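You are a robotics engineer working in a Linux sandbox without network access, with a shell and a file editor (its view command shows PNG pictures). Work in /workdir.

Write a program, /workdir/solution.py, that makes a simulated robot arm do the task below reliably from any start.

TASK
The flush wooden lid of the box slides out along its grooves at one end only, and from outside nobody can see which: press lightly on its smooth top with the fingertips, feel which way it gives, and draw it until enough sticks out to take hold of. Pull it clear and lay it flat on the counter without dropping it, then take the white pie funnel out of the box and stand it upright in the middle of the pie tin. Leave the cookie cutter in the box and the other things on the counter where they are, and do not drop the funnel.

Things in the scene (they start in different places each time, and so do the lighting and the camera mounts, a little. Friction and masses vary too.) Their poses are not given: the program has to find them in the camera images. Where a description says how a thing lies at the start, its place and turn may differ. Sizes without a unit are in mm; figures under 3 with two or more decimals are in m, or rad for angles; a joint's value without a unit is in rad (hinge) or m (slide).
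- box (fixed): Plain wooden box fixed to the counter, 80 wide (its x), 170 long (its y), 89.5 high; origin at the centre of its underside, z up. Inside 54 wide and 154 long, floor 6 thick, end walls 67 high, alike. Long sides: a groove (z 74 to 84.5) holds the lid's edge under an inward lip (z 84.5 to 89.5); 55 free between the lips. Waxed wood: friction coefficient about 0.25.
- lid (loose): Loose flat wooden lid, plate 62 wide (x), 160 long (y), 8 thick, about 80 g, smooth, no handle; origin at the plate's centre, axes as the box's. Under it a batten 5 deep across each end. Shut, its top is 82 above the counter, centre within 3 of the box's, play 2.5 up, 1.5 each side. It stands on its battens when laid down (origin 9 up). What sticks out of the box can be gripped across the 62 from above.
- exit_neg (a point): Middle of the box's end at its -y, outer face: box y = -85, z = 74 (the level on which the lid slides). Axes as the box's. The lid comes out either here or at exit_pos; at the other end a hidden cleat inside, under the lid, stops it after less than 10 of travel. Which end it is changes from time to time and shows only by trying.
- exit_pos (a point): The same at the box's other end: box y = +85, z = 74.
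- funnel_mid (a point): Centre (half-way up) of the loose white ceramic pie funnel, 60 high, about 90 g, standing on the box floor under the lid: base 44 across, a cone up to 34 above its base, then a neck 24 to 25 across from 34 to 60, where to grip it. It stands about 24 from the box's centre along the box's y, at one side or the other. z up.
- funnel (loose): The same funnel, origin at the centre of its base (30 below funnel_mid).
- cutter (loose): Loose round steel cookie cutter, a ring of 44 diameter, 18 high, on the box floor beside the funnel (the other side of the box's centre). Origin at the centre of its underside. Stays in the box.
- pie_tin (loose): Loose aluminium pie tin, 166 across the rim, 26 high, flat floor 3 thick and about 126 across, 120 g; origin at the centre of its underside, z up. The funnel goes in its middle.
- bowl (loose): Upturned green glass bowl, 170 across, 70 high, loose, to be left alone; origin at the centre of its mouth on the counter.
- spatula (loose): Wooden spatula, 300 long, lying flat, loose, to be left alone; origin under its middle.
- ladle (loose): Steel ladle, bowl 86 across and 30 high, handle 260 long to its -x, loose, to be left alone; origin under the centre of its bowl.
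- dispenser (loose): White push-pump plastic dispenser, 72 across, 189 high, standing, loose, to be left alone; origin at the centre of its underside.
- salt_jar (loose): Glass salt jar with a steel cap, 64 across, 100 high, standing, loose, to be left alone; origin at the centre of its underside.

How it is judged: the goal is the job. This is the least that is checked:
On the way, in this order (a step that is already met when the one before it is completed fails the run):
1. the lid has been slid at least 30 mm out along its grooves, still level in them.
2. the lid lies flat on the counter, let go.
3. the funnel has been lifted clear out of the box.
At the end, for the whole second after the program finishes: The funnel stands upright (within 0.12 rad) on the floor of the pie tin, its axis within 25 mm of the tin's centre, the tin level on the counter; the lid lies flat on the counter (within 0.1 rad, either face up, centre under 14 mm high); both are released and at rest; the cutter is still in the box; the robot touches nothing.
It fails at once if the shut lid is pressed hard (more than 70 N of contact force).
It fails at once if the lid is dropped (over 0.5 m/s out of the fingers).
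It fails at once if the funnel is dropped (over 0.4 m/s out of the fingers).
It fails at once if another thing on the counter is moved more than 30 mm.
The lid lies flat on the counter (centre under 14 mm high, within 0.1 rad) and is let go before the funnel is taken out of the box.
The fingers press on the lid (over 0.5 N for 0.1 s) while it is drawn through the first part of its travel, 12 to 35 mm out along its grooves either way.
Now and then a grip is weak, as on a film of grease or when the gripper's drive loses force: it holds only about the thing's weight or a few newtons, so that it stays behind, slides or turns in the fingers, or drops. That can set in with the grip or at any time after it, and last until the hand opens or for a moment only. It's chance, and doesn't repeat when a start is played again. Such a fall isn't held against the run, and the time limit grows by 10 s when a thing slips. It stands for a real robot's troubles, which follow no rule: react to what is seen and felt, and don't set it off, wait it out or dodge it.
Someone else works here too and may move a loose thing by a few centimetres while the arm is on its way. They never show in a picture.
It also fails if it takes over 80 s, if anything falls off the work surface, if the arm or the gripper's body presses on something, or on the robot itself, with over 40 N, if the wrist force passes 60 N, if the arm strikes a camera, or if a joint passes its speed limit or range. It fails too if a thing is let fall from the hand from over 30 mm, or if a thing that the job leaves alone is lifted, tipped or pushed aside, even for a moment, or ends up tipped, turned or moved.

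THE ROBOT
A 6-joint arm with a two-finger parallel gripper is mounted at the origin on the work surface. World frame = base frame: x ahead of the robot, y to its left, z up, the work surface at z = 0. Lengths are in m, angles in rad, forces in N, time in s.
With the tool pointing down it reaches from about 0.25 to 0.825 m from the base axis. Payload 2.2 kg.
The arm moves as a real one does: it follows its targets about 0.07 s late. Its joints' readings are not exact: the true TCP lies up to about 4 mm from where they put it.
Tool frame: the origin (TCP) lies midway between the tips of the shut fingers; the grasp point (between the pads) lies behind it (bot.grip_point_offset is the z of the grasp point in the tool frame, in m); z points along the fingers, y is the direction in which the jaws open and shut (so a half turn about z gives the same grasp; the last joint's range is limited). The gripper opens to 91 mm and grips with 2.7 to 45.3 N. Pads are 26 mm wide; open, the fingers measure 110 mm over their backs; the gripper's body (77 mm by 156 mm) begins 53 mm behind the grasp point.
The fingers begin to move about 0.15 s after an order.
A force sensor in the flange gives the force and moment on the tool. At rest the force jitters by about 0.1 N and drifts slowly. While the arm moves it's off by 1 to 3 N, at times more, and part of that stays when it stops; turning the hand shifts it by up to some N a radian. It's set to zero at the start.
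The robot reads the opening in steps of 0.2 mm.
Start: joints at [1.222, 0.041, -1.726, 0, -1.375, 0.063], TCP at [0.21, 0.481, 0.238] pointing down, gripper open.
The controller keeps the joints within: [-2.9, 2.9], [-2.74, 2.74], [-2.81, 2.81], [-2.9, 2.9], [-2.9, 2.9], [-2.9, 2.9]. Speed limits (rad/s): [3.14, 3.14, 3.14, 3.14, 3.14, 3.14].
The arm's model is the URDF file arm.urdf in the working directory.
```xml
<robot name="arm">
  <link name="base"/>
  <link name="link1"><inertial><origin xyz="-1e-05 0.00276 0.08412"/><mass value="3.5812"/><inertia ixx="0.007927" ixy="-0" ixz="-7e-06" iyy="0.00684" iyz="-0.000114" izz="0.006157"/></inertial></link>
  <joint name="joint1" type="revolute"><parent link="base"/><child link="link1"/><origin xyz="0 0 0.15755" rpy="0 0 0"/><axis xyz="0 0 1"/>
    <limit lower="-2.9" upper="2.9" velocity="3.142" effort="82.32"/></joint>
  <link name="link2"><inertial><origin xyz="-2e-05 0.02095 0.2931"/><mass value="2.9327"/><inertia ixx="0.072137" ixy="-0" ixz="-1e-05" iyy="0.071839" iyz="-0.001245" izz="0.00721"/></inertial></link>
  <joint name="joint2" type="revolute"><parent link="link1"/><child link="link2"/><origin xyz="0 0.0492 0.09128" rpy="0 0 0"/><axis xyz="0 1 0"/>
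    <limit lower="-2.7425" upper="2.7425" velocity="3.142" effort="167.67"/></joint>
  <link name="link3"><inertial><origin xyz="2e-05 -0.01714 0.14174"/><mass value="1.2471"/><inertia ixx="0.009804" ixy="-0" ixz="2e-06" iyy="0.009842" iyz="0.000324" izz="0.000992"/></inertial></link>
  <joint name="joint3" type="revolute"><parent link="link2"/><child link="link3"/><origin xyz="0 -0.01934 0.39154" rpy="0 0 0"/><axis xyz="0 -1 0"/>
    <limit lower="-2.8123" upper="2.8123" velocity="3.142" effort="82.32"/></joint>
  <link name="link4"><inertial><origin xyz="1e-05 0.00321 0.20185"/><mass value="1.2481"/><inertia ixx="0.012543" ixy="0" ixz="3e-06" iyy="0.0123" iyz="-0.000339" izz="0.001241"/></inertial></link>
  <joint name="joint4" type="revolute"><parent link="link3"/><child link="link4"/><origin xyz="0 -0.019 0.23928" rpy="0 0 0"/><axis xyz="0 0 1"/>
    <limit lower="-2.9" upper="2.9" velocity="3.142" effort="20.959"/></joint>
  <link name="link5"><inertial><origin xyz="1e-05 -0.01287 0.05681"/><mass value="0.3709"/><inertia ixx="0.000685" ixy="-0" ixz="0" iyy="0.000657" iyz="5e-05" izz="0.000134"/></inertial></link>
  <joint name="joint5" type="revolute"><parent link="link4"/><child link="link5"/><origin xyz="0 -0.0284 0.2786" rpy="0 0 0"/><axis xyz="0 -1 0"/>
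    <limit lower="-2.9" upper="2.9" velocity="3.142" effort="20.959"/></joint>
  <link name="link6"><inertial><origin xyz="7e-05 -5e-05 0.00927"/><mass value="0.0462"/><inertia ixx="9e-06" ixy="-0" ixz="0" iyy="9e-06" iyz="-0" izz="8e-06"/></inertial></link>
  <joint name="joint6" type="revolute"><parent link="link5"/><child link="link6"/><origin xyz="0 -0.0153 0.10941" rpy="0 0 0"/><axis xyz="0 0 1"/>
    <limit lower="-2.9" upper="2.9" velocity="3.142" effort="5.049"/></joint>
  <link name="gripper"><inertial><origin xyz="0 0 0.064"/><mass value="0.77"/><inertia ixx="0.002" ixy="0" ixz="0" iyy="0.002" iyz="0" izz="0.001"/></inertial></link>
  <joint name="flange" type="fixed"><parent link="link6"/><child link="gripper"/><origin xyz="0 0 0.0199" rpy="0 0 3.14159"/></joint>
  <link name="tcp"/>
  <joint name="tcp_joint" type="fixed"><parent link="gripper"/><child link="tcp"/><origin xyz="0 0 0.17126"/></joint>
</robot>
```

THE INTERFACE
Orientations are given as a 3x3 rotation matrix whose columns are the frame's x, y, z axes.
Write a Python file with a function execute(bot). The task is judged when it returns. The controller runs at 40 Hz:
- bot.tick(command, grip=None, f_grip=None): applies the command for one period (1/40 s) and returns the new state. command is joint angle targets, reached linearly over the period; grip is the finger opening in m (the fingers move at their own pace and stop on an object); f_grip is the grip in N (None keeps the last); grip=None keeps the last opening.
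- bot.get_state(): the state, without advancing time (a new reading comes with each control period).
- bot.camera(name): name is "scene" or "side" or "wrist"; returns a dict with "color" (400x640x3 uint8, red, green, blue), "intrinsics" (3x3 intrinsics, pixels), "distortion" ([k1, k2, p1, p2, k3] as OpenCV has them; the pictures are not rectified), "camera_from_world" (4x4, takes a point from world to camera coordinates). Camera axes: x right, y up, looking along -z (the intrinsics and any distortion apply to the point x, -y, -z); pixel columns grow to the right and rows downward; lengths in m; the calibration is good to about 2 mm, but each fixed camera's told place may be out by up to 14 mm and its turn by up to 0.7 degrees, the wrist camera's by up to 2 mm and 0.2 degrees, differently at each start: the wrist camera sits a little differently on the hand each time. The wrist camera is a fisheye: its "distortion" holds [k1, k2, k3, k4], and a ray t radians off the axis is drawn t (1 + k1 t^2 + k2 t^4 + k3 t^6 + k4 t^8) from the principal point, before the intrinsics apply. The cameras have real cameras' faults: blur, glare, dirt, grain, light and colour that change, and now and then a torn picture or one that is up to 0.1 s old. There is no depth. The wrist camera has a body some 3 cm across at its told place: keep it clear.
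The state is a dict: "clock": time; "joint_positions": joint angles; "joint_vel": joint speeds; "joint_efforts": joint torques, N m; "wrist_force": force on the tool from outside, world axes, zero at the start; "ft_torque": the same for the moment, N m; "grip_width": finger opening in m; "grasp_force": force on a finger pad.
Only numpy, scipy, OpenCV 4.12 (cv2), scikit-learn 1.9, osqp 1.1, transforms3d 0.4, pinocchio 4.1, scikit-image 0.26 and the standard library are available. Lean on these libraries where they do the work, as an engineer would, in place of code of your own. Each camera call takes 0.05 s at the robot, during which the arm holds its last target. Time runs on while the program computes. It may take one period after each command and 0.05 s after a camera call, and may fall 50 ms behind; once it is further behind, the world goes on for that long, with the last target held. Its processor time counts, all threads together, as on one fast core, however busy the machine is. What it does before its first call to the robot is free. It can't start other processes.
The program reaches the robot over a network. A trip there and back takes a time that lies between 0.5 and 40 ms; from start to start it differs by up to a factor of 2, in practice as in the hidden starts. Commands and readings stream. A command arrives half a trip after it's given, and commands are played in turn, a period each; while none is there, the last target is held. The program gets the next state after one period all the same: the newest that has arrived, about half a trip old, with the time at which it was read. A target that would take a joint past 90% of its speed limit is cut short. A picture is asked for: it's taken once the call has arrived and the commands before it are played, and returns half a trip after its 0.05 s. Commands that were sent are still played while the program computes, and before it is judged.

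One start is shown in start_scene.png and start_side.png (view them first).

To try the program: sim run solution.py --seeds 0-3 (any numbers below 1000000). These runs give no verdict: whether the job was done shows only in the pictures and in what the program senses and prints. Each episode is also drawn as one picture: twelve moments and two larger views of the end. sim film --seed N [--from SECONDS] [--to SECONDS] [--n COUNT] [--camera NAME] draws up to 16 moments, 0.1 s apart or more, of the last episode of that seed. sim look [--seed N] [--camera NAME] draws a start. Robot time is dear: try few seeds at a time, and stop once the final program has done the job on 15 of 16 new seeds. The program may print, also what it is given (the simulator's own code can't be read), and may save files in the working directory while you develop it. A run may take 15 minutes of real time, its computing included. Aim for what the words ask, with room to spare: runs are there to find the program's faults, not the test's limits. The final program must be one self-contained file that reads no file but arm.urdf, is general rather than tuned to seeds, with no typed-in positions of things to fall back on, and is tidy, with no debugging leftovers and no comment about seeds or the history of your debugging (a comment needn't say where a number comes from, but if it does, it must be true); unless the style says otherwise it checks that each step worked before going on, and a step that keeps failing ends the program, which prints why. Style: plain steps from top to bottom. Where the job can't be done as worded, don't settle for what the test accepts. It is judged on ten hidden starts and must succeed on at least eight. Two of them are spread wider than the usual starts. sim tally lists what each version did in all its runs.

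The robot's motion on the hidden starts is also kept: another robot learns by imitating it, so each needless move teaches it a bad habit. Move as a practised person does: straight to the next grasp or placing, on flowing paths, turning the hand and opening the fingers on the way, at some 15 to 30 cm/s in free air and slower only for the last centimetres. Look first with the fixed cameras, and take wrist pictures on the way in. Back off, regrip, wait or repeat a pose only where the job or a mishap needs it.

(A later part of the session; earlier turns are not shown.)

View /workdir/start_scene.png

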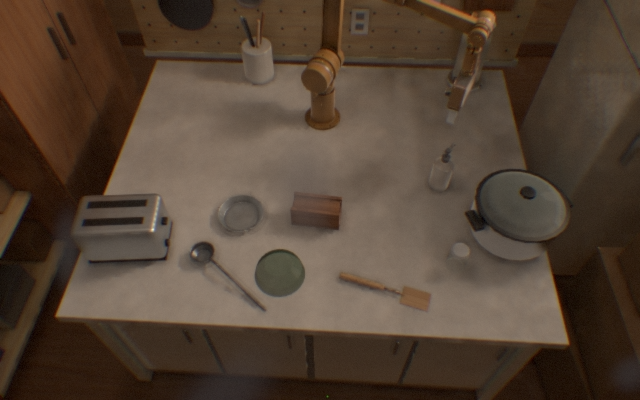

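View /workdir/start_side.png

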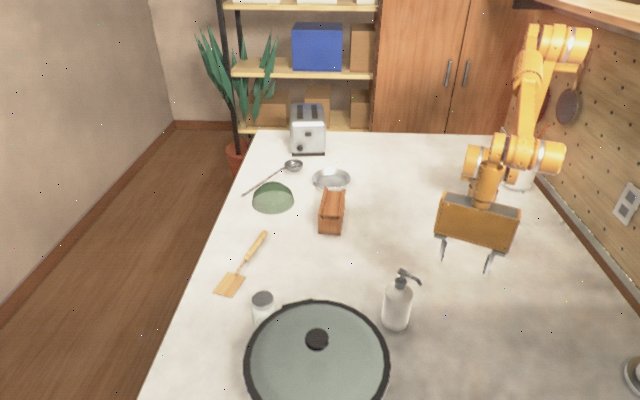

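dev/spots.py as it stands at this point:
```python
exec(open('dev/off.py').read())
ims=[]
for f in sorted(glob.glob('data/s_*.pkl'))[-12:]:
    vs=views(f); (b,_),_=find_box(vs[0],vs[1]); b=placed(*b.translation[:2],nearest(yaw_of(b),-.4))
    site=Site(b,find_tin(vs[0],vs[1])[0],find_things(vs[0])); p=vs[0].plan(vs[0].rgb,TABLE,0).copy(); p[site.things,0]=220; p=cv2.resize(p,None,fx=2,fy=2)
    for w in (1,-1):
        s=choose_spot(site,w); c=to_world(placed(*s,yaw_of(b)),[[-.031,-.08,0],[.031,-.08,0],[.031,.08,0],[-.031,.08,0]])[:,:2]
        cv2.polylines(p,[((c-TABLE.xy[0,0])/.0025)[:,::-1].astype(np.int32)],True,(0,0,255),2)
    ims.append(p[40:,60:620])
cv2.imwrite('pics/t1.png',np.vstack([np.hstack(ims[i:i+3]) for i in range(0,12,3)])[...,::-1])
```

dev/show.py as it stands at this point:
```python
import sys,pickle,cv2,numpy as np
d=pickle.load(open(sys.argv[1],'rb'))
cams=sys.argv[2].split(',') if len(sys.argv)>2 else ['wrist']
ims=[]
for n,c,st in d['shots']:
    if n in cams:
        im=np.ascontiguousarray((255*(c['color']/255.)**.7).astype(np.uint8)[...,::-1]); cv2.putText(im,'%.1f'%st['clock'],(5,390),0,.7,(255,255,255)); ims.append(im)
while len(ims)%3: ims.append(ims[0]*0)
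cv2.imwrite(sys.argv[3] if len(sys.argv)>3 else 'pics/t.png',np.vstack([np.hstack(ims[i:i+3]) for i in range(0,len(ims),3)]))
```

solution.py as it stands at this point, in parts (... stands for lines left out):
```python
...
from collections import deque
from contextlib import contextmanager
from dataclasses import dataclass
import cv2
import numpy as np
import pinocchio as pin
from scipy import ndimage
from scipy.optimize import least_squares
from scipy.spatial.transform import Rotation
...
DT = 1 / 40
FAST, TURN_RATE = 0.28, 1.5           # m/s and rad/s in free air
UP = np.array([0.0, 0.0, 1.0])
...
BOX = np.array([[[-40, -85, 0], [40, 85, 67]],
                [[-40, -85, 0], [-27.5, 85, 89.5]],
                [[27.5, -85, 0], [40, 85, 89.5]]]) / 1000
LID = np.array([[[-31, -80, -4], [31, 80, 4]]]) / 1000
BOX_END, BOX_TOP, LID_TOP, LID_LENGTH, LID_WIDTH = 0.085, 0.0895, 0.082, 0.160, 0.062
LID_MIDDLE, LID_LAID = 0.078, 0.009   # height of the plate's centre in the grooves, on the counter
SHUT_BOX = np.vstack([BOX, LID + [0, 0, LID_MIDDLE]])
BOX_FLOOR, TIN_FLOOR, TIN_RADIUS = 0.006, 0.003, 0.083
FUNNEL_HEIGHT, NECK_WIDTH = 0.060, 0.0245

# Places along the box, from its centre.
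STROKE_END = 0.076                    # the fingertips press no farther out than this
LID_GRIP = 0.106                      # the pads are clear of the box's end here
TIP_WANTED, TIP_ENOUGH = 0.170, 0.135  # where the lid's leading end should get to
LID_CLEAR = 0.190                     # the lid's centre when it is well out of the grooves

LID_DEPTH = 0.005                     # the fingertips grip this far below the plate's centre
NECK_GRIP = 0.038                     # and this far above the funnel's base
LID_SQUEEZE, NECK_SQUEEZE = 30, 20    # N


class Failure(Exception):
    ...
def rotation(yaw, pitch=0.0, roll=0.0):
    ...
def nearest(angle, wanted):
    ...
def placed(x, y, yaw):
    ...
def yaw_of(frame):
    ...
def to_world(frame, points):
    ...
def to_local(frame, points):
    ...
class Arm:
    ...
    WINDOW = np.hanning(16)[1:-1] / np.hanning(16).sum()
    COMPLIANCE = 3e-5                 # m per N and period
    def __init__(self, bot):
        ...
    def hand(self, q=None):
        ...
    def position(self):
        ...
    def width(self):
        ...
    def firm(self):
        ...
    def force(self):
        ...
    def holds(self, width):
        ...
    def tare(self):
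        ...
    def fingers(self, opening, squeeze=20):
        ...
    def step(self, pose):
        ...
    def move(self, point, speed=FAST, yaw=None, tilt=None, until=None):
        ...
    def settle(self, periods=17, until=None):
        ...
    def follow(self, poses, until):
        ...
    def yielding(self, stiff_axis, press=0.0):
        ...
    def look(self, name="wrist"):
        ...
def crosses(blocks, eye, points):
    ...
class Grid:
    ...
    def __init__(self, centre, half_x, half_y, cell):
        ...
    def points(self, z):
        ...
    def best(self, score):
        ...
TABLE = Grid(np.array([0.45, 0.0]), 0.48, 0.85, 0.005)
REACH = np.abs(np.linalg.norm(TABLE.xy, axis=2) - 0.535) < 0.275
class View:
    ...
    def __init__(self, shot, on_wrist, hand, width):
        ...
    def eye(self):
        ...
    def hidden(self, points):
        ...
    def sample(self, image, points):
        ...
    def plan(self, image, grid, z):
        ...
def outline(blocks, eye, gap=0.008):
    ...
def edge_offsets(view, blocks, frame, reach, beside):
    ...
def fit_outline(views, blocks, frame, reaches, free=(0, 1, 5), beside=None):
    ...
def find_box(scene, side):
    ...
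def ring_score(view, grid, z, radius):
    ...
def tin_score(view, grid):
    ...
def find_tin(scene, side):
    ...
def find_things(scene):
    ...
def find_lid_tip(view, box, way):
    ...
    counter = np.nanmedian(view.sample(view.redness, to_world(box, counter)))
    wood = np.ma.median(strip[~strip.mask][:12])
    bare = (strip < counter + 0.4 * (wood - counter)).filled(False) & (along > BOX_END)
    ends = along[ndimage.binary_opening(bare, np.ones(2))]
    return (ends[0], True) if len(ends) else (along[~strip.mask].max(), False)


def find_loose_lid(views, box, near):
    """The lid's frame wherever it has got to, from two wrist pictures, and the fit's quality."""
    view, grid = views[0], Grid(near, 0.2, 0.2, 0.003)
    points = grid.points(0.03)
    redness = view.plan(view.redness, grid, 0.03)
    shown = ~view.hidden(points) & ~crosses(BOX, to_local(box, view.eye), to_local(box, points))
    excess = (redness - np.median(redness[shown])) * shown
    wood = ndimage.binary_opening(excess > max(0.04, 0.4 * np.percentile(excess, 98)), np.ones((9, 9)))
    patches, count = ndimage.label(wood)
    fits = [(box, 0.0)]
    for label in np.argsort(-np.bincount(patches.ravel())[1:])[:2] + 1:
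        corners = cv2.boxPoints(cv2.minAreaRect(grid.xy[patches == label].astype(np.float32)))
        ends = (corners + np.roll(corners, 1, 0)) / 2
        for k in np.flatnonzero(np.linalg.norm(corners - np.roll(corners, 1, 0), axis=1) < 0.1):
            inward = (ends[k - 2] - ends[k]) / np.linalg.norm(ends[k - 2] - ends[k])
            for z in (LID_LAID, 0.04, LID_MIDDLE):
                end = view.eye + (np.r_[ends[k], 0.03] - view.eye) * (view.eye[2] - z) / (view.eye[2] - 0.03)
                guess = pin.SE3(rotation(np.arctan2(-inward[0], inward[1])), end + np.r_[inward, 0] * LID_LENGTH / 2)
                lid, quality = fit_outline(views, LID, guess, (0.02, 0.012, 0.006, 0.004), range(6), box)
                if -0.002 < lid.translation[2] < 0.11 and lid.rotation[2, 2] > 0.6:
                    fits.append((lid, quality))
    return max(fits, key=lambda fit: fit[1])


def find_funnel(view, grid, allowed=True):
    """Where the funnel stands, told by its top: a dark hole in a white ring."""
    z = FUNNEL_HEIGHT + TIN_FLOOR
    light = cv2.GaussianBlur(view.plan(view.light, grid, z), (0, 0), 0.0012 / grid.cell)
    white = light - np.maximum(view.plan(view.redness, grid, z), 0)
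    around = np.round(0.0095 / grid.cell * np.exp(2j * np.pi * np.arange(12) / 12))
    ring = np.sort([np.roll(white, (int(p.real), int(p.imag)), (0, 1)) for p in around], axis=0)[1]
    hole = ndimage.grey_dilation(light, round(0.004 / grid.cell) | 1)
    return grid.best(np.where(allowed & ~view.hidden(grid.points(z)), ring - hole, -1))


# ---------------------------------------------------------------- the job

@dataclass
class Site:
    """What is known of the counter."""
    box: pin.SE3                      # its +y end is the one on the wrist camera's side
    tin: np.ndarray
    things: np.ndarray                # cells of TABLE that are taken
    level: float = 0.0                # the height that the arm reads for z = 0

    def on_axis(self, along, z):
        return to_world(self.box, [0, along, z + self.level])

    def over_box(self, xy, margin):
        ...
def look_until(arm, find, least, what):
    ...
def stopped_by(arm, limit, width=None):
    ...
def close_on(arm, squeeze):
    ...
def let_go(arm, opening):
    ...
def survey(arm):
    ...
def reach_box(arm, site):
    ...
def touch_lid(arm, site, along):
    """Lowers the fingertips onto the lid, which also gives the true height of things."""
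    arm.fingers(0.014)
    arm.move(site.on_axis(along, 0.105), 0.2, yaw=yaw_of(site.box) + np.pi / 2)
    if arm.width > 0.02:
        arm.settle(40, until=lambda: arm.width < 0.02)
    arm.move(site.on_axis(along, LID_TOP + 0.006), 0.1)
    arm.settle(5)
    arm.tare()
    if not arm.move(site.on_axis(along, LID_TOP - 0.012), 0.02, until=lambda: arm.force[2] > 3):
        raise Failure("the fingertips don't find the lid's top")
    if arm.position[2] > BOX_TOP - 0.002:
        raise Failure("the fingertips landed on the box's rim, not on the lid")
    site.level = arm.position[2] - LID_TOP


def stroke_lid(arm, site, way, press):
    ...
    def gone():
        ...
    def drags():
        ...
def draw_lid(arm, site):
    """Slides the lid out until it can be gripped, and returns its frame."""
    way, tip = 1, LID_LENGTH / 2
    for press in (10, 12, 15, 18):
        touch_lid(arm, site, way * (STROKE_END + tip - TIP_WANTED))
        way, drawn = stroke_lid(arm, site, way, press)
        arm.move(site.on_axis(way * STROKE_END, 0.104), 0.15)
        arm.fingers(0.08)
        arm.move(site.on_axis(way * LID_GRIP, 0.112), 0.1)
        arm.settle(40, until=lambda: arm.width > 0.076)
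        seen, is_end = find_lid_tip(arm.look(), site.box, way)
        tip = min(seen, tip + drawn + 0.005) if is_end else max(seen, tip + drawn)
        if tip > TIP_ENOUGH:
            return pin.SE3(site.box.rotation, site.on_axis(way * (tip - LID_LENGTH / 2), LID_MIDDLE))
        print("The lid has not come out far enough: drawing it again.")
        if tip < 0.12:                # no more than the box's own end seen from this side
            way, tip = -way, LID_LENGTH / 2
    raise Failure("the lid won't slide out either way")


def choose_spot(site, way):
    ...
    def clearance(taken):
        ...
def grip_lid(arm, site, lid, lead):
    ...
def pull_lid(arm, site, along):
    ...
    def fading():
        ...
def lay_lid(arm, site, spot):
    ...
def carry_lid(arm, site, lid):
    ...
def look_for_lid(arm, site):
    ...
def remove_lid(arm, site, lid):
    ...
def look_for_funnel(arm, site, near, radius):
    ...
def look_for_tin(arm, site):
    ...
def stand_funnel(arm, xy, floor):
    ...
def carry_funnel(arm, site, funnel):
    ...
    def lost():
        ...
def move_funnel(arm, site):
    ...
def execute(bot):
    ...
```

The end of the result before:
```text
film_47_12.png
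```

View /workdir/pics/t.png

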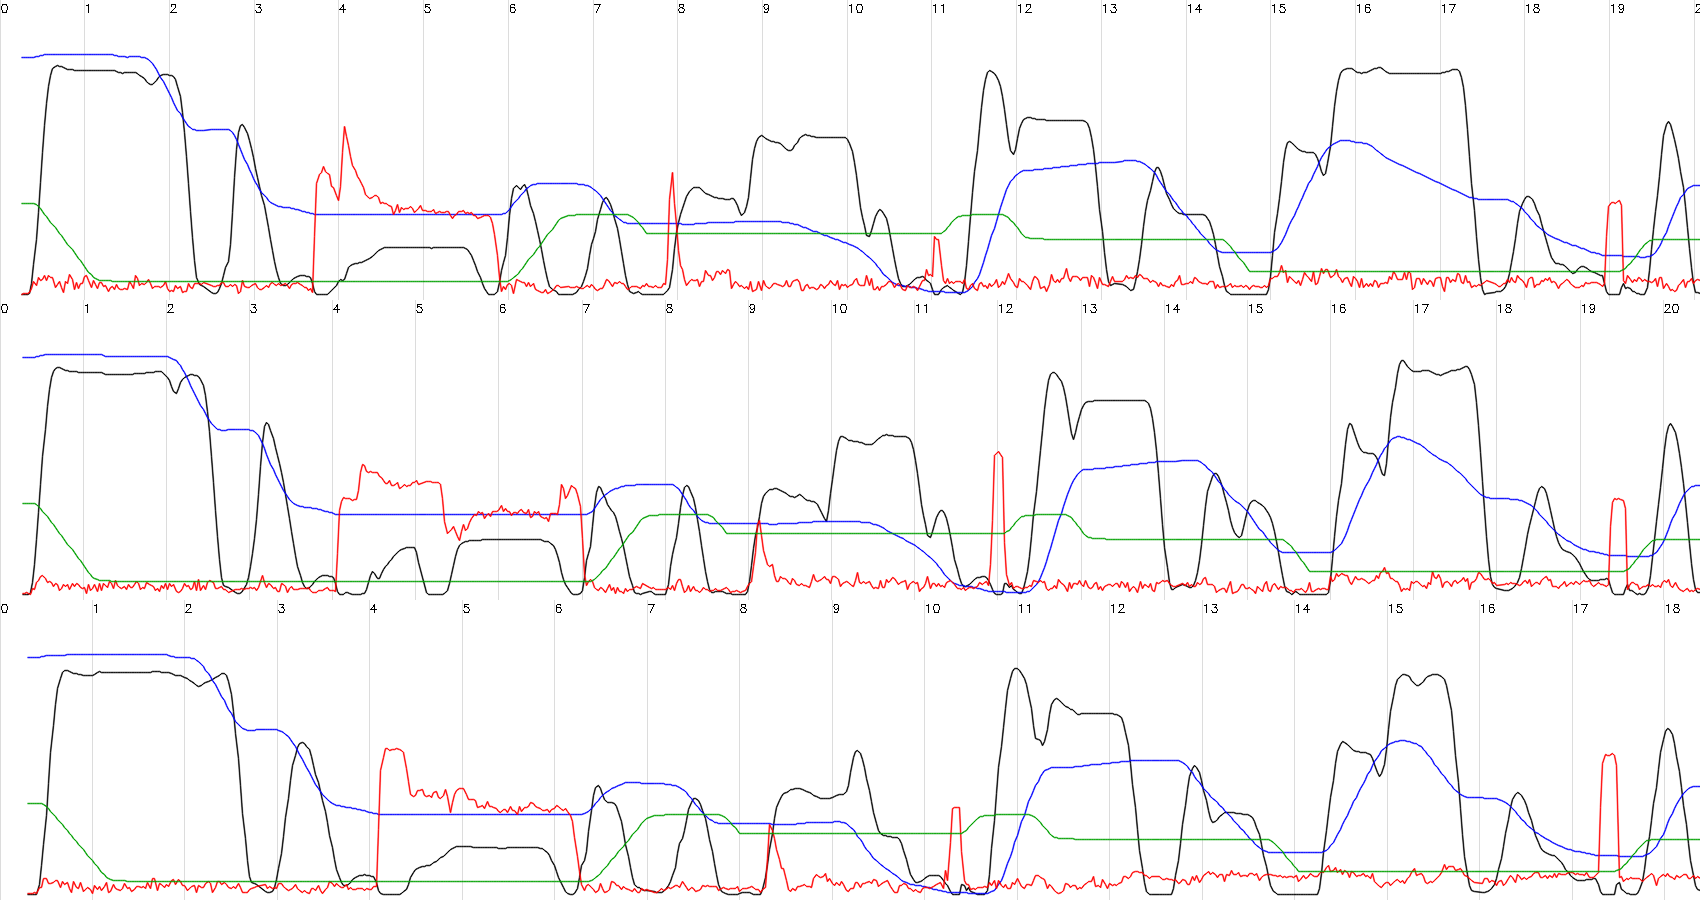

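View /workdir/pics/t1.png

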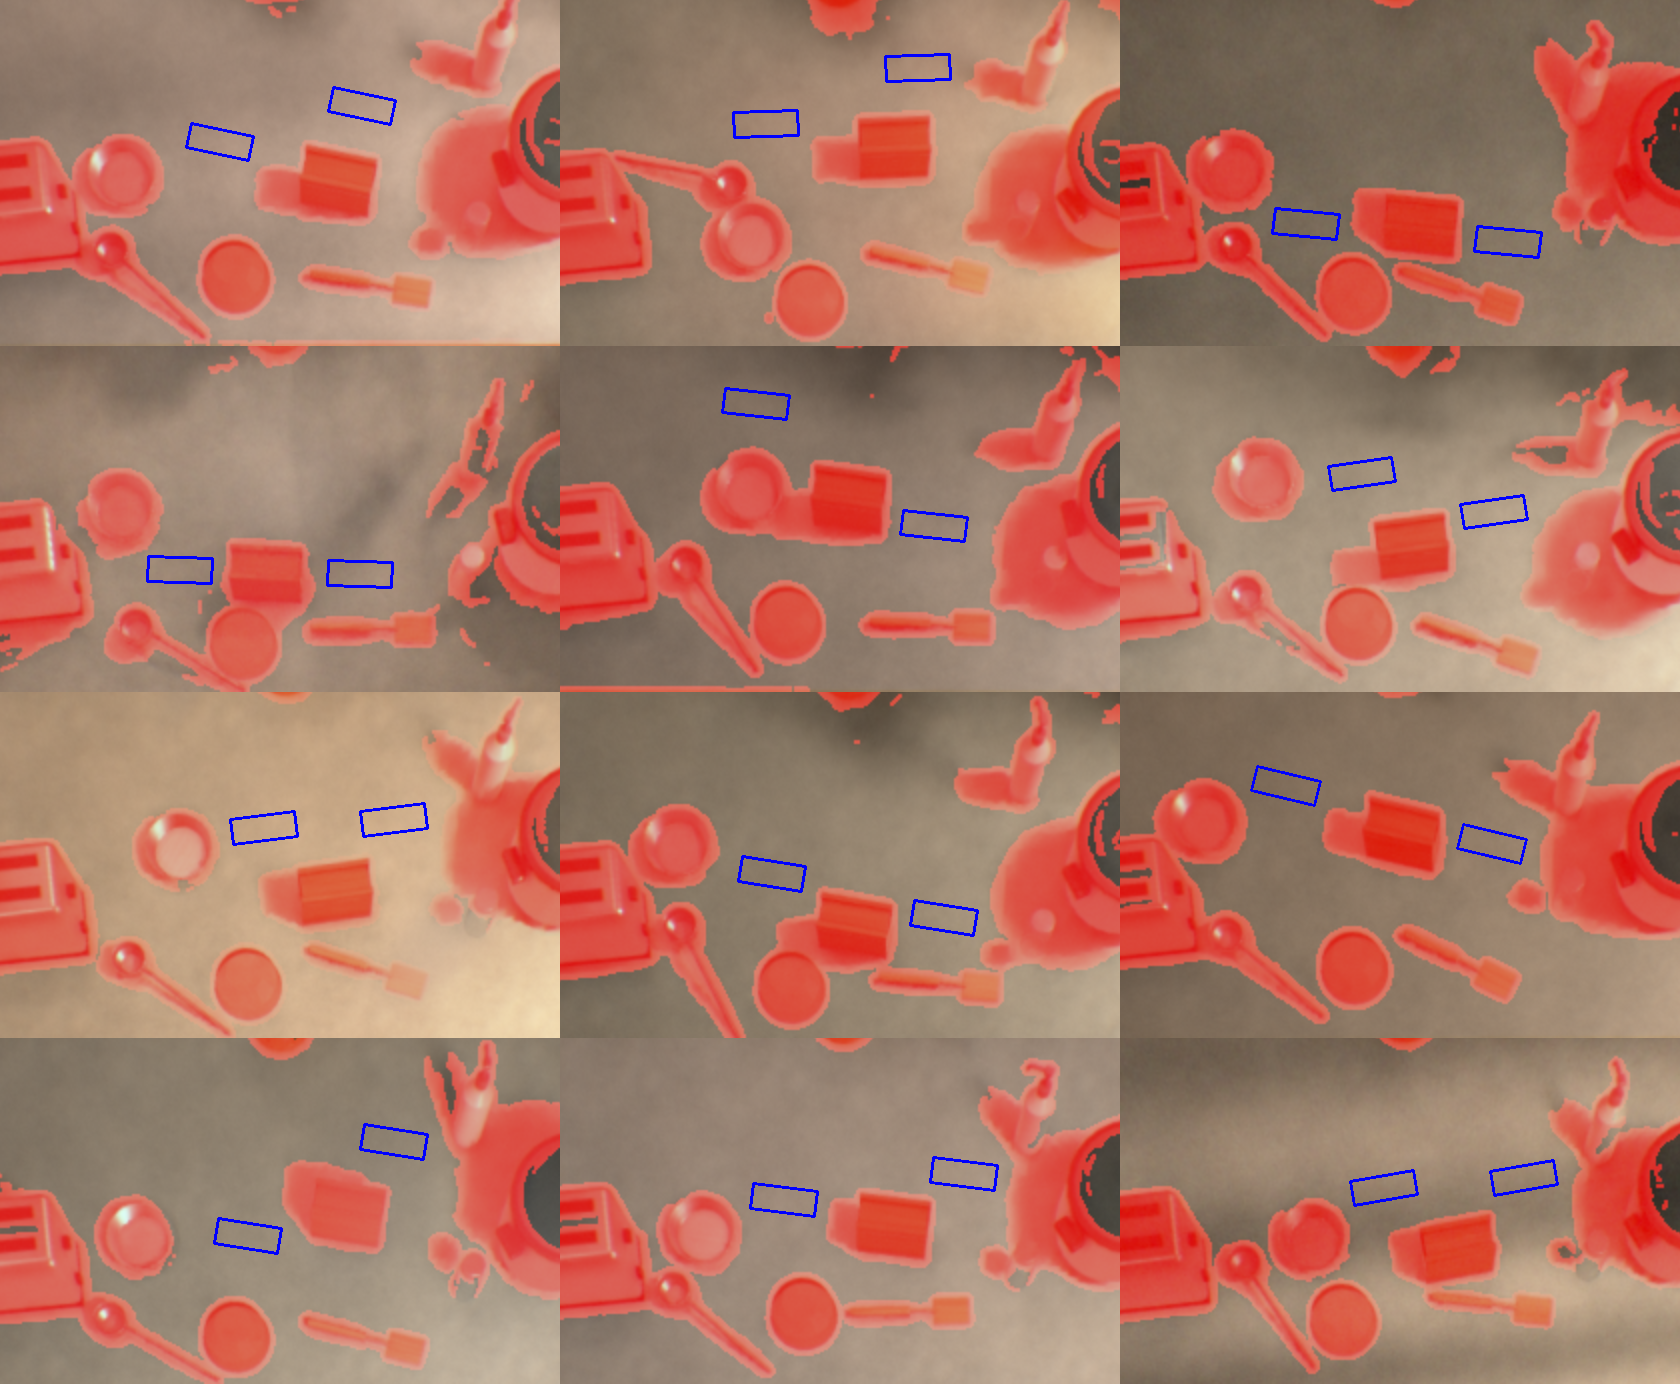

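```bash
cd /workdir; sed -i 's/^LID_CLEAR = 0.190 /LID_CLEAR = 0.185 /' solution.py
cat > dev/fault_t.py <<'E'
exec(open('dev/run.py').read())
OBJ,DELAY,DUR=__F__
_tick=Log.tick
def tick(s,q,grip=None,f_grip=None):
    st=s.st; w=(.0617,.0239)[OBJ]
    if not hasattr(s,'t0'): s.t0=None
    if s.t0 is None and st['grasp_force']>15 and abs(st['grip_width']-w)<.002: s.t0=st['clock']
    on=s.t0 is not None and DELAY<st['clock']-s.t0<DELAY+DUR and grip==0
    r=_tick(s,q,w+.0012 if on else grip,f_grip)
    if s.t0 is not None and DELAY<st['clock']-s.t0<DELAY+DUR+.17 and grip==0:
        r=dict(r,grasp_force=f_grip)
    return r
Log.tick=tick
E
cat > dev/fr.sh <<'E'
# name obj delay dur seeds
sed "s/__F__/$2,$3,$4/" dev/fault_t.py > dev/fault_$1.py
echo "=== $*"; sim run dev/fault_$1.py --seeds $5 | grep -v "find_tin\|choose_spot\|reach_box\|stroke_lid\|find_lid_tip\|printed"
E
bash dev/fr.sh a 0 0.0 0.7 7; bash dev/fr.sh b 0 0.5 0.5 8;  bash dev/fr.sh c 0 1.1 0.4 14; bash dev/fr.sh d 1 0.3 0.3 11
```

```text
=== a 0 0.0 0.7 7
seed 7: ran (25.55 s, 0.34 s of it while the program computed)
  peaks (forces smoothed over 0.04 s; joint_speed as a share of its limit): {'wrist_N': 17.68, 'joint_speed': 0.38}
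    8.0 close_on True (0.061712, 30)
    8.9 carry_lid False (array([0.5312, 0.1947, 0.0735]), 0.055216)
    The lid did not arrive as it should: looking for it.
    11.4 find_loose_lid [0.5165 0.099  0.0655] ypr [ 2.9561 -0.1295 -0.0979] 1.0000 
    13.6 close_on True (0.062176, 29.7)
    16.0 carry_lid True (array([0.5421, 0.2421, 0.0004]), 0.061712)
    18.2 find_funnel [ 0.5031 -0.0106] 1.3912 
    19.8 close_on True (0.023896, 20.0)
    21.7 look_for_tin None [ 0.4607 -0.2329]
    23.0 carry_funnel True (array([ 0.4606, -0.2332,  0.0404]), 0.023896)
    24.1 find_funnel [ 0.4618 -0.2332] 1.5112 
    24.1 look_for_tin None [ 0.4607 -0.2329]
    Done: the lid lies on the counter and the funnel stands in the tin.
    log data/s_221606767.pkl
seed 7 drawn, picture: /workdir/pics/film_48_7.png
1 run
=== b 0 0.5 0.5 8
seed 8: ran (26.55 s, 0.36 s of it while the program computed)
  peaks (forces smoothed over 0.04 s; joint_speed as a share of its limit): {'wrist_N': 16.55, 'joint_speed': 0.36}; upsets: ['pie_tin was moved 16 mm at 22.1 s']
    8.2 close_on True (0.061712, 30.0)
    9.4 carry_lid False (array([0.521 , 0.248 , 0.0648]), 0.055216)
    The lid did not arrive as it should: looking for it.
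    11.9 find_loose_lid [0.5581 0.1794 0.0683] ypr [-3.0158 -0.0814  0.1275] 0.9706 
    14.2 close_on True (0.061712, 30.0)
    16.2 carry_lid True (array([0.4652, 0.2452, 0.0032]), 0.061712)
    18.5 find_funnel [0.5772 0.0658] 1.0764 
    20.1 close_on True (0.023896, 20.0)
    22.8 look_for_tin None [ 0.3984 -0.3196]
    24.0 carry_funnel True (array([ 0.3985, -0.3198,  0.0405]), 0.023896)
    25.1 find_funnel [ 0.3985 -0.3186] 1.3317 
    25.1 look_for_tin None [ 0.4004 -0.3196]
    Done: the lid lies on the counter and the funnel stands in the tin.
    log data/s_221641963.pkl
seed 8 drawn, picture: /workdir/pics/film_49_8.png
1 run
=== c 0 1.1 0.4 14
seed 14: ran (28.54 s, 0.29 s of it while the program computed)
  peaks (forces smoothed over 0.04 s; joint_speed as a share of its limit): {'wrist_N': 20.55, 'joint_speed': 0.58}
    8.8 close_on True (0.061712, 30.0)
    10.5 carry_lid False (array([ 0.5541, -0.0933,  0.0711]), 0.055216)
    The lid did not arrive as it should: looking for it.
    13.0 find_loose_lid [ 0.611  -0.0585  0.0076] ypr [-3.028  -0.097   0.0016] 1.0000 
    15.5 close_on True (0.061712, 30.0)
    18.6 carry_lid True (array([ 0.4499, -0.0499,  0.0034]), 0.061712)
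    20.8 find_funnel [0.6347 0.1046] 1.3269 
    22.5 close_on True (0.023896, 20.0)
    24.7 look_for_tin None [ 0.5822 -0.2304]
    26.0 carry_funnel True (array([ 0.5821, -0.2311,  0.0405]), 0.023896)
    27.1 find_funnel [ 0.5833 -0.2311] 1.4099 
    27.1 look_for_tin None [ 0.5822 -0.2304]
    Done: the lid lies on the counter and the funnel stands in the tin.
    log data/s_221686842.pkl
seed 14 drawn, picture: /workdir/pics/film_50_14.png
1 run
=== d 1 0.3 0.3 11
seed 11: ran (23.76 s, 0.1 s of it while the program computed)
  peaks (forces smoothed over 0.04 s; joint_speed as a share of its limit): {'wrist_N': 16.51, 'joint_speed': 0.36}
    8.0 close_on True (0.061712, 29.9)
    10.2 carry_lid True (array([0.4686, 0.2613, 0.0054]), 0.061712)
    12.3 find_funnel [0.4672 0.0006] 0.8585 
    14.0 close_on True (0.023896, 20.0)
    14.8 carry_funnel False (array([ 0.4639, -0.0009,  0.1394]), 0.019024)
    The funnel did not arrive as it should: looking for it.
    15.7 find_funnel [ 0.4663 -0.0033] 1.1207 
    17.4 close_on True (0.023896, 20.0)
    20.1 look_for_tin None [ 0.4132 -0.4651]
    21.3 carry_funnel True (array([ 0.4144, -0.4666,  0.0453]), 0.023664)
    22.3 find_funnel [ 0.4156 -0.4666] 1.0946 
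    22.3 look_for_tin None [ 0.4152 -0.4671]
    Done: the lid lies on the counter and the funnel stands in the tin.
    log data/s_221717353.pkl
seed 11 drawn, picture: /workdir/pics/film_51_11.png
1 run
```

```bash
cd /workdir; python - <<'E'
s=open('solution.py').read()
a=s.index("def find_loose_lid"); b=s.index("def find_funnel")
s=s[:a]+'''def lid_in_grooves(box, along):
    """The lid's frame with its centre this far along the box. Past the box's end it tips by its play."""
    overhang = abs(along) - BOX_END
    droop = np.clip(0.0025 / max(LID_LENGTH / 2 - overhang, 0.005), 0, 0.45) if overhang > 0.01 else 0.0
    centre = np.array([0, along, LID_MIDDLE - droop * overhang])
    return box * pin.SE3(rotation(0, 0, -np.sign(along) * droop), centre)


def find_loose_lid(views, box, near):
    """The lid's frame wherever it has got to, from two wrist pictures, and the fit's quality.
    Lying flat and still being in the grooves are preferred to any other pose that fits as well."""
    view, grid, z0 = views[0], Grid(near, 0.2, 0.2, 0.003), 0.03
    redness = view.plan(view.redness, grid, z0)
    shown = ~view.hidden(grid.points(z0)) & ~crosses(BOX, to_local(box, view.eye), to_local(box, grid.points(z0)))
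    excess = (redness - np.median(redness[shown])) * shown
    wood = ndimage.binary_opening(excess > max(0.04, 0.4 * np.percentile(excess, 98)), np.ones((9, 9)))
    patches, _ = ndimage.label(wood)
    fits = [(box, 0.0)]

    def attempt(guess, free, bonus):
        lid, quality = fit_outline(views, LID, guess, (0.02, 0.012, 0.006, 0.004), free, box)
        if -0.002 < lid.translation[2] < 0.1 and lid.rotation[2, 2] > 0.6:
            fits.append((lid, quality + bonus))

    for label in np.argsort(-np.bincount(patches.ravel())[1:])[:2] + 1:
        corners = cv2.boxPoints(cv2.minAreaRect(grid.xy[patches == label].astype(np.float32)))
        ends = (corners + np.roll(corners, 1, 0)) / 2
        for k in np.flatnonzero(np.linalg.norm(corners - np.roll(corners, 1, 0), axis=1) < 0.1):
            inward = np.r_[ends[k - 2] - ends[k], 0] / np.linalg.norm(ends[k - 2] - ends[k])
            ray = (np.r_[ends[k], z0] - view.eye) / (z0 - view.eye[2])
            flat, raised, high = [pin.SE3(rotation(np.arctan2(-inward[0], inward[1])),
                                          view.eye + ray * (z - view.eye[2]) + inward * LID_LENGTH / 2)
                                  for z in (LID_LAID, 0.04, LID_MIDDLE)]
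            attempt(flat, (0, 1, 5), 0.08)
            along = to_local(box, high.translation)[1]
            if abs(along) < BOX_END + LID_LENGTH / 2:
                attempt(lid_in_grooves(box, along), (0, 1, 5), 0.08)
            attempt(flat, (0, 1, 2, 3, 5), 0.02)
            attempt(raised, (0, 1, 2, 3, 5), 0.02)
            attempt(raised, range(6), 0.0)
    return max(fits, key=lambda fit: fit[1])


'''+s[b:]
open('solution.py','w').write(s)
E
cat > dev/t7.py <<'E'
exec(open('dev/off.py').read())
import solution
of=solution.fit_outline; ims=[]
for f in sys.argv[1:]:
    solution.fit_outline=of
    vs=views(f); (b,_),_=find_box(vs[0],vs[1]); b=placed(*b.translation[:2],nearest(yaw_of(b),-.4)); box,_=fit_outline([vs[2]],SHUT_BOX,b,(0.045, 0.025, 0.012, 0.006))
    two=[v for v in vs if abs(v.hand.translation[2]-.17)<.0035 and v.t>7][:2]
    def fo(vw,B,g,r,free,bx):
        l,q=of(vw,B,g,r,free,bx)
        if q>.7: print('   ',list(free),to_local(box,l.translation),Rotation.from_matrix(l.rotation).as_euler('ZYX'),'%.2f'%q)
        return l,q
    solution.fit_outline=fo
    lid,q=find_loose_lid(two,box,two[0].hand.translation+box.rotation@[-.03,.07,0]); print(f,to_local(box,lid.translation),q)
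    r=[]
    for v in two:
        im=v.rgb.copy(); P=to_world(lid,outline(LID,to_local(lid,v.eye),.004)[0]); px=cv2.fisheye.projectPoints(to_local(v.frame,P)[:,None],np.zeros(3),np.zeros(3),v.intrinsics,v.distortion)[0][:,0]
        im=cv2.resize(im,None,fx=2,fy=2)
        for p in px: cv2.circle(im,(int(2*p[0]+1),int(2*p[1]+1)),1,(0,0,255),-1)
        r.append(im[:600,400:880])
    ims.append(np.vstack(r))
cv2.imwrite('pics/t.png',np.hstack(ims)[...,::-1])
E
OMP_NUM_THREADS=1 python dev/t7.py data/s_221606767.pkl data/s_221641963.pkl data/s_221686842.pkl data/s_221367347.pkl
```

View /workdir/pics/t.png

```text
    [0, 1, 2, 3, 5] [0.0504 0.1366 0.065 ] [-1.7498 -0.0033 -0.1629] 0.70
    [0, 1, 5] [0.0008 0.09   0.078 ] [-0.1634  0.      0.    ] 0.91
    [0, 1, 2, 3, 5] [0.0001 0.089  0.0708] [ 2.9713 -0.0003 -0.0176] 1.00
    [0, 1, 2, 3, 5] [-0.      0.0891  0.0712] [ 2.9692 -0.0001 -0.0097] 1.00
    [0, 1, 2, 3, 4, 5] [0.0001 0.0894 0.0751] [2.9854 0.1443 0.041 ] 1.00
data/s_221606767.pkl [0.0001 0.089  0.0708] 1.02
    [0, 1, 5] [-0.0023  0.1425  0.0717] [ 0.1378 -0.0008 -0.1099] 0.91
    [0, 1, 2, 3, 5] [-0.0015  0.1423  0.0661] [-3.0056 -0.0011  0.1203] 0.93
    [0, 1, 2, 3, 5] [-0.0015  0.1422  0.0661] [-3.0043 -0.0011  0.119 ] 0.94
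    [0, 1, 2, 3, 4, 5] [-0.0015  0.1424  0.0681] [-3.0136 -0.0818  0.1207] 0.97
data/s_221641963.pkl [-0.0023  0.1425  0.0717] 0.9917647058823529
    [0, 1, 5] [-0.0504 -0.1802  0.009 ] [-3.0298  0.      0.    ] 1.00
    [0, 1, 2, 3, 5] [-0.0498 -0.1802  0.0063] [-3.0282  0.     -0.0025] 1.00
    [0, 1, 2, 3, 5] [-0.0498 -0.1802  0.0063] [-3.0283  0.     -0.0028] 1.00
    [0, 1, 2, 3, 4, 5] [-0.0496 -0.1802  0.0077] [-3.0292 -0.0965  0.0038] 1.00
    [0, 1, 5] [-0.0504 -0.1802  0.009 ] [0.1118 0.     0.    ] 1.00
    [0, 1, 2, 3, 5] [-0.0498 -0.1801  0.0061] [ 0.1124  0.     -0.0002] 1.00
    [0, 1, 2, 3, 5] [-0.0498 -0.1801  0.0062] [ 0.1128  0.     -0.0001] 1.00
    [0, 1, 2, 3, 4, 5] [-0.0496 -0.1802  0.008 ] [ 0.1137  0.1044 -0.0016] 1.00
data/s_221686842.pkl [-0.0504 -0.1802  0.009 ] 1.08
    [0, 1, 5] [ 0.0012 -0.0837  0.078 ] [-0.1973  0.      0.    ] 1.00
    [0, 1, 2, 3, 5] [ 0.0009 -0.0896  0.0772] [-0.209  -0.0018  0.0703] 0.71
    [0, 1, 2, 3, 5] [ 0.0012 -0.0851  0.0719] [-0.2074  0.     -0.001 ] 1.00
    [0, 1, 2, 3, 4, 5] [ 0.0011 -0.085   0.072 ] [-0.2056 -0.0254 -0.0015] 1.00
data/s_221367347.pkl [ 0.0012 -0.0837  0.078 ] 1.08
```

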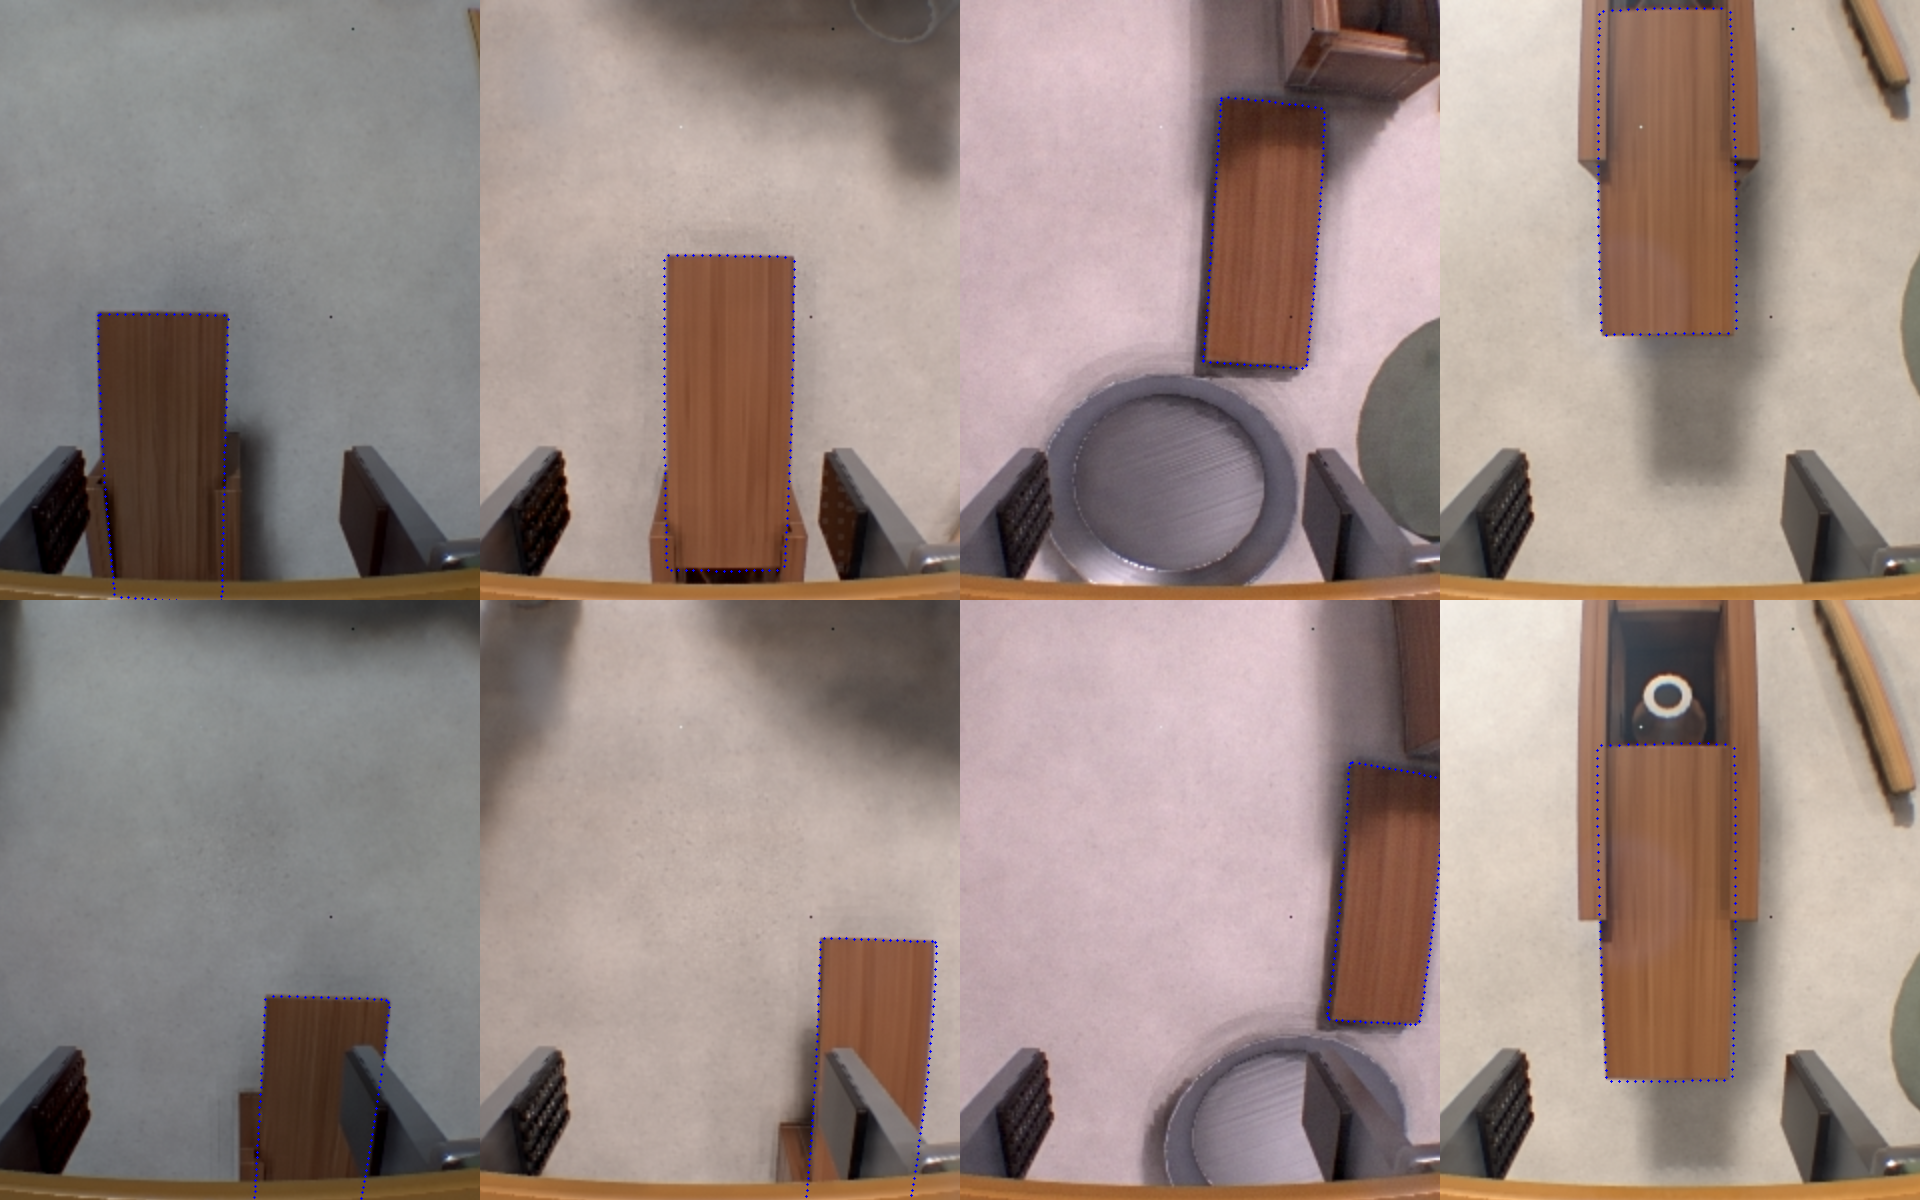

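```bash
cd /workdir; python - <<'E'
s=open('solution.py').read()
s=s.replace('''            attempt(flat, (0, 1, 5), 0.08)
''','''            attempt(flat, (0, 1, 5), 0.06)
''').replace('''(0, 1, 5), 0.08)
            attempt(flat, (0, 1, 2, 3, 5), 0.02)
            attempt(raised, (0, 1, 2, 3, 5), 0.02)
            attempt(raised, range(6), 0.0)
''','''(0, 1, 5), 0.15)
            for guess in (flat, raised):
                attempt(guess, (0, 1, 2, 3, 5), 0.0)
''')
s=s.replace('''    level: float = 0.0                # the height that the arm reads for z = 0

    def on_axis(self, along, z):
        return to_world(self.box, [0, along, z + self.level])
''','''
    @property
    def level(self):
        """The height that the arm reads for the counter."""
        return self.box.translation[2]

    def on_axis(self, along, z):
        return to_world(self.box, [0, along, z])
''')
s=s.replace("    site.level = arm.position[2] - LID_TOP\n","    site.box.translation = np.r_[site.box.translation[:2], arm.position[2] - LID_TOP]\n")
s=s.replace("return pin.SE3(site.box.rotation, site.on_axis(way * (tip - LID_LENGTH / 2), LID_MIDDLE))","return lid_in_grooves(site.box, way * (tip - LID_LENGTH / 2))")
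open('solution.py','w').write(s)
E
bash dev/fr.sh e 0 0.68 0.5 7 & bash dev/fr.sh f 0 1.0 0.4 1 >/tmp/f.txt ; wait; cat /tmp/f.txt;  bash dev/fr.sh g 1 0.9 0.3 8-9;  bash dev/fr.sh h 1 1.6 0.3 10-11
```

```text
=== e 0 0.68 0.5 7
seed 7: ran (25.1 s, 0.25 s of it while the program computed)
  peaks (forces smoothed over 0.04 s; joint_speed as a share of its limit): {'wrist_N': 19.68, 'joint_speed': 0.37}
    8.0 close_on True (0.061712, 30.0)
    9.4 carry_lid False (array([0.542 , 0.2451, 0.0353]), 0.055216)
    The lid did not arrive as it should: looking for it.
    12.0 find_loose_lid [0.5281 0.1774 0.009 ] ypr [-0.1407  0.      0.    ] 1.0600 
    13.7 find_funnel [ 0.5031 -0.0107] 1.3683 
    15.4 close_on True (0.023896, 20.0)
    The grip on the funnel faded: putting it back down.
    16.6 carry_funnel False (array([ 0.5053, -0.0105,  0.0354]), 0.025752)
    The funnel did not arrive as it should: looking for it.
    18.0 find_funnel [ 0.5041 -0.0081] 1.3502 
    19.7 close_on True (0.023896, 20.0)
    21.6 look_for_tin None [ 0.4607 -0.233 ]
    22.6 carry_funnel True (array([ 0.4604, -0.2334,  0.0472]), 0.023664)
    23.7 find_funnel [ 0.4616 -0.2322] 1.4703 
    23.7 look_for_tin None [ 0.4607 -0.233 ]
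    Done: the lid lies on the counter and the funnel stands in the tin.
    log data/s_221808265.pkl
seed 7 drawn, picture: /workdir/pics/film_53_7.png
1 run
=== f 0 1.0 0.4 1
seed 1: ran (36.27 s, 0.56 s of it while the program computed)
  peaks (forces smoothed over 0.04 s; joint_speed as a share of its limit): {'wrist_N': 16.15, 'joint_speed': 0.58}
    9.0 close_on True (0.061712, 29.9)
    10.6 carry_lid False (array([ 0.5667, -0.2018,  0.0737]), 0.05684)
    The lid did not arrive as it should: looking for it.
    13.1 find_loose_lid [ 0.633  -0.1656  0.0185] ypr [-2.8605  0.0024  0.1909] 0.9310 
    15.1 carry_lid False (array([ 0.6343, -0.1664,  0.024 ]), 0.08004)
    The lid did not arrive as it should: looking for it.
    17.3 find_loose_lid [ 0.6296 -0.1625  0.021 ] ypr [-2.8999 -0.0005  0.2178] 0.9825 
    19.4 close_on True (0.061712, 32.0)
    The lid touched down early: loosening the grip to let it swing level.
    24.3 carry_lid False (array([ 0.3852, -0.1799,  0.0044]), 0.061944)
    The lid did not arrive as it should: looking for it.
    26.8 find_loose_lid [ 0.3841 -0.1803  0.005 ] ypr [-2.9126 -0.      0.0099] 1.0000 
    28.8 find_funnel [0.6164 0.0026] 0.6957 
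    30.4 close_on True (0.023896, 20.0)
    32.4 look_for_tin None [ 0.5725 -0.2637]
    33.8 carry_funnel True (array([ 0.5727, -0.2639,  0.0405]), 0.023896)
    34.8 find_funnel [ 0.5739 -0.2615] 2.0294 
    34.8 look_for_tin None [ 0.5725 -0.2637]
    Done: the lid lies on the counter and the funnel stands in the tin.
    log data/s_221812923.pkl
seed 1 drawn, picture: /workdir/pics/film_52_1.png
1 run
=== g 1 0.9 0.3 8-9
seed 8: ran (18.89 s, 0.17 s of it while the program computed)
  peaks (forces smoothed over 0.04 s; joint_speed as a share of its limit): {'wrist_N': 17.84, 'joint_speed': 0.35}
    8.3 close_on True (0.061712, 30.0)
    10.6 carry_lid True (array([0.4626, 0.2618, 0.0062]), 0.061712)
    12.8 find_funnel [0.5772 0.0657] 1.0593 
    14.5 close_on True (0.023896, 20.0)
    15.9 carry_funnel False (array([ 0.5109, -0.0811,  0.1496]), 0.0174)
    The funnel did not arrive as it should: looking for it.
    16.9 find_funnel [ 0.5709 -0.0403] -0.0857 
    17.1 find_funnel [ 0.5301 -0.0895] -0.0898 
    17.2 find_funnel [0.4869 0.0293] -0.0899 
    17.4 find_funnel [ 0.5061 -0.2011] -0.0902 
    Stopped: the wrist camera can't make out the funnel standing upright.
    log data/s_221837086.pkl
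seed 9: ran (19.2 s, 0.12 s of it while the program computed)
  peaks (forces smoothed over 0.04 s; joint_speed as a share of its limit): {'wrist_N': 17.61, 'joint_speed': 0.36}
    8.0 close_on True (0.061712, 29.9)
    10.9 carry_lid True (array([0.3918, 0.2974, 0.004 ]), 0.061712)
    13.1 find_funnel [0.6068 0.1009] 1.1954 
    14.8 close_on True (0.023896, 20.0)
    16.2 carry_funnel False (array([ 0.5589, -0.0387,  0.1445]), 0.0174)
    The funnel did not arrive as it should: looking for it.
    17.2 find_funnel [ 0.5625 -0.1059] 0.2458 
    17.4 find_funnel [ 0.5625 -0.1059] 0.2387 
    17.6 find_funnel [ 0.5625 -0.1059] 0.2360 
    17.7 find_funnel [ 0.5625 -0.1071] 0.2445 
    Stopped: the wrist camera can't make out the funnel standing upright.
    log data/s_221837848.pkl
seed 8 drawn, picture: /workdir/pics/film_55_8.png
seed 9 drawn, picture: /workdir/pics/film_55_9.png
2 run
=== h 1 1.6 0.3 10-11
seed 10: ran (30.22 s, 0.11 s of it while the program computed)
  peaks (forces smoothed over 0.04 s; joint_speed as a share of its limit): {'wrist_N': 18.22, 'joint_speed': 0.39}
    8.4 close_on True (0.061712, 30.0)
    The grip on the lid faded: gripping it afresh.
    9.2 close_on True (0.061712, 30.0)
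    11.3 carry_lid True (array([0.6735, 0.2556, 0.0059]), 0.061712)
    13.5 find_funnel [0.6811 0.0497] 1.0419 
    15.2 close_on True (0.023896, 20.0)
    17.3 carry_funnel False (array([ 0.5344, -0.2631,  0.1273]), 0.019024)
    The funnel did not arrive as it should: looking for it.
    18.4 find_funnel [ 0.5284 -0.2163] 0.5894 
    20.7 close_on False (0.000464, 6.3)
    20.7 carry_funnel False (array([ 0.5292, -0.2158,  0.0424]), 0.000464)
    The funnel did not arrive as it should: looking for it.
    21.9 find_funnel [ 0.5256 -0.217 ] 0.6421 
    24.1 close_on False (0.0058, 16.8)
    24.1 carry_funnel False (array([ 0.5254, -0.2171,  0.0406]), 0.0058)
    The funnel did not arrive as it should: looking for it.
    25.4 find_funnel [ 0.5218 -0.2147] 0.6720 
    27.6 close_on False (0.006496, 17.4)
    27.6 carry_funnel False (array([ 0.5216, -0.2144,  0.0404]), 0.006496)
    The funnel did not arrive as it should: looking for it.
    28.9 find_funnel [ 0.5228 -0.2132] 0.6866 
    Stopped: the funnel could not be stood in the middle of the tin.
    log data/s_221878904.pkl
seed 11: ran (25.15 s, 0.17 s of it while the program computed)
  peaks (forces smoothed over 0.04 s; joint_speed as a share of its limit): {'wrist_N': 16.5, 'joint_speed': 0.36}
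    8.0 close_on True (0.061712, 29.9)
    The grip on the lid faded: gripping it afresh.
    8.8 close_on True (0.061712, 30.0)
    11.0 carry_lid True (array([0.4687, 0.2615, 0.0071]), 0.061712)
    13.2 find_funnel [0.4673 0.0007] 0.8379 
    14.8 close_on True (0.023896, 20.0)
    16.9 carry_funnel False (array([ 0.431 , -0.3382,  0.1127]), 0.019024)
    The funnel did not arrive as it should: looking for it.
    18.1 find_funnel [ 0.4382 -0.277 ] 1.3143 
    20.1 close_on True (0.023664, 20.0)
    21.4 look_for_tin None [ 0.4132 -0.465 ]
    22.7 carry_funnel True (array([ 0.4139, -0.4662,  0.0432]), 0.023664)
    23.7 find_funnel [ 0.4139 -0.4662] 1.0718 
    23.7 look_for_tin None [ 0.4152 -0.467 ]
    Done: the lid lies on the counter and the funnel stands in the tin.
    log data/s_221870897.pkl
seed 10 drawn, picture: /workdir/pics/film_57_10.png
seed 11 drawn, picture: /workdir/pics/film_57_11.png
2 run
```

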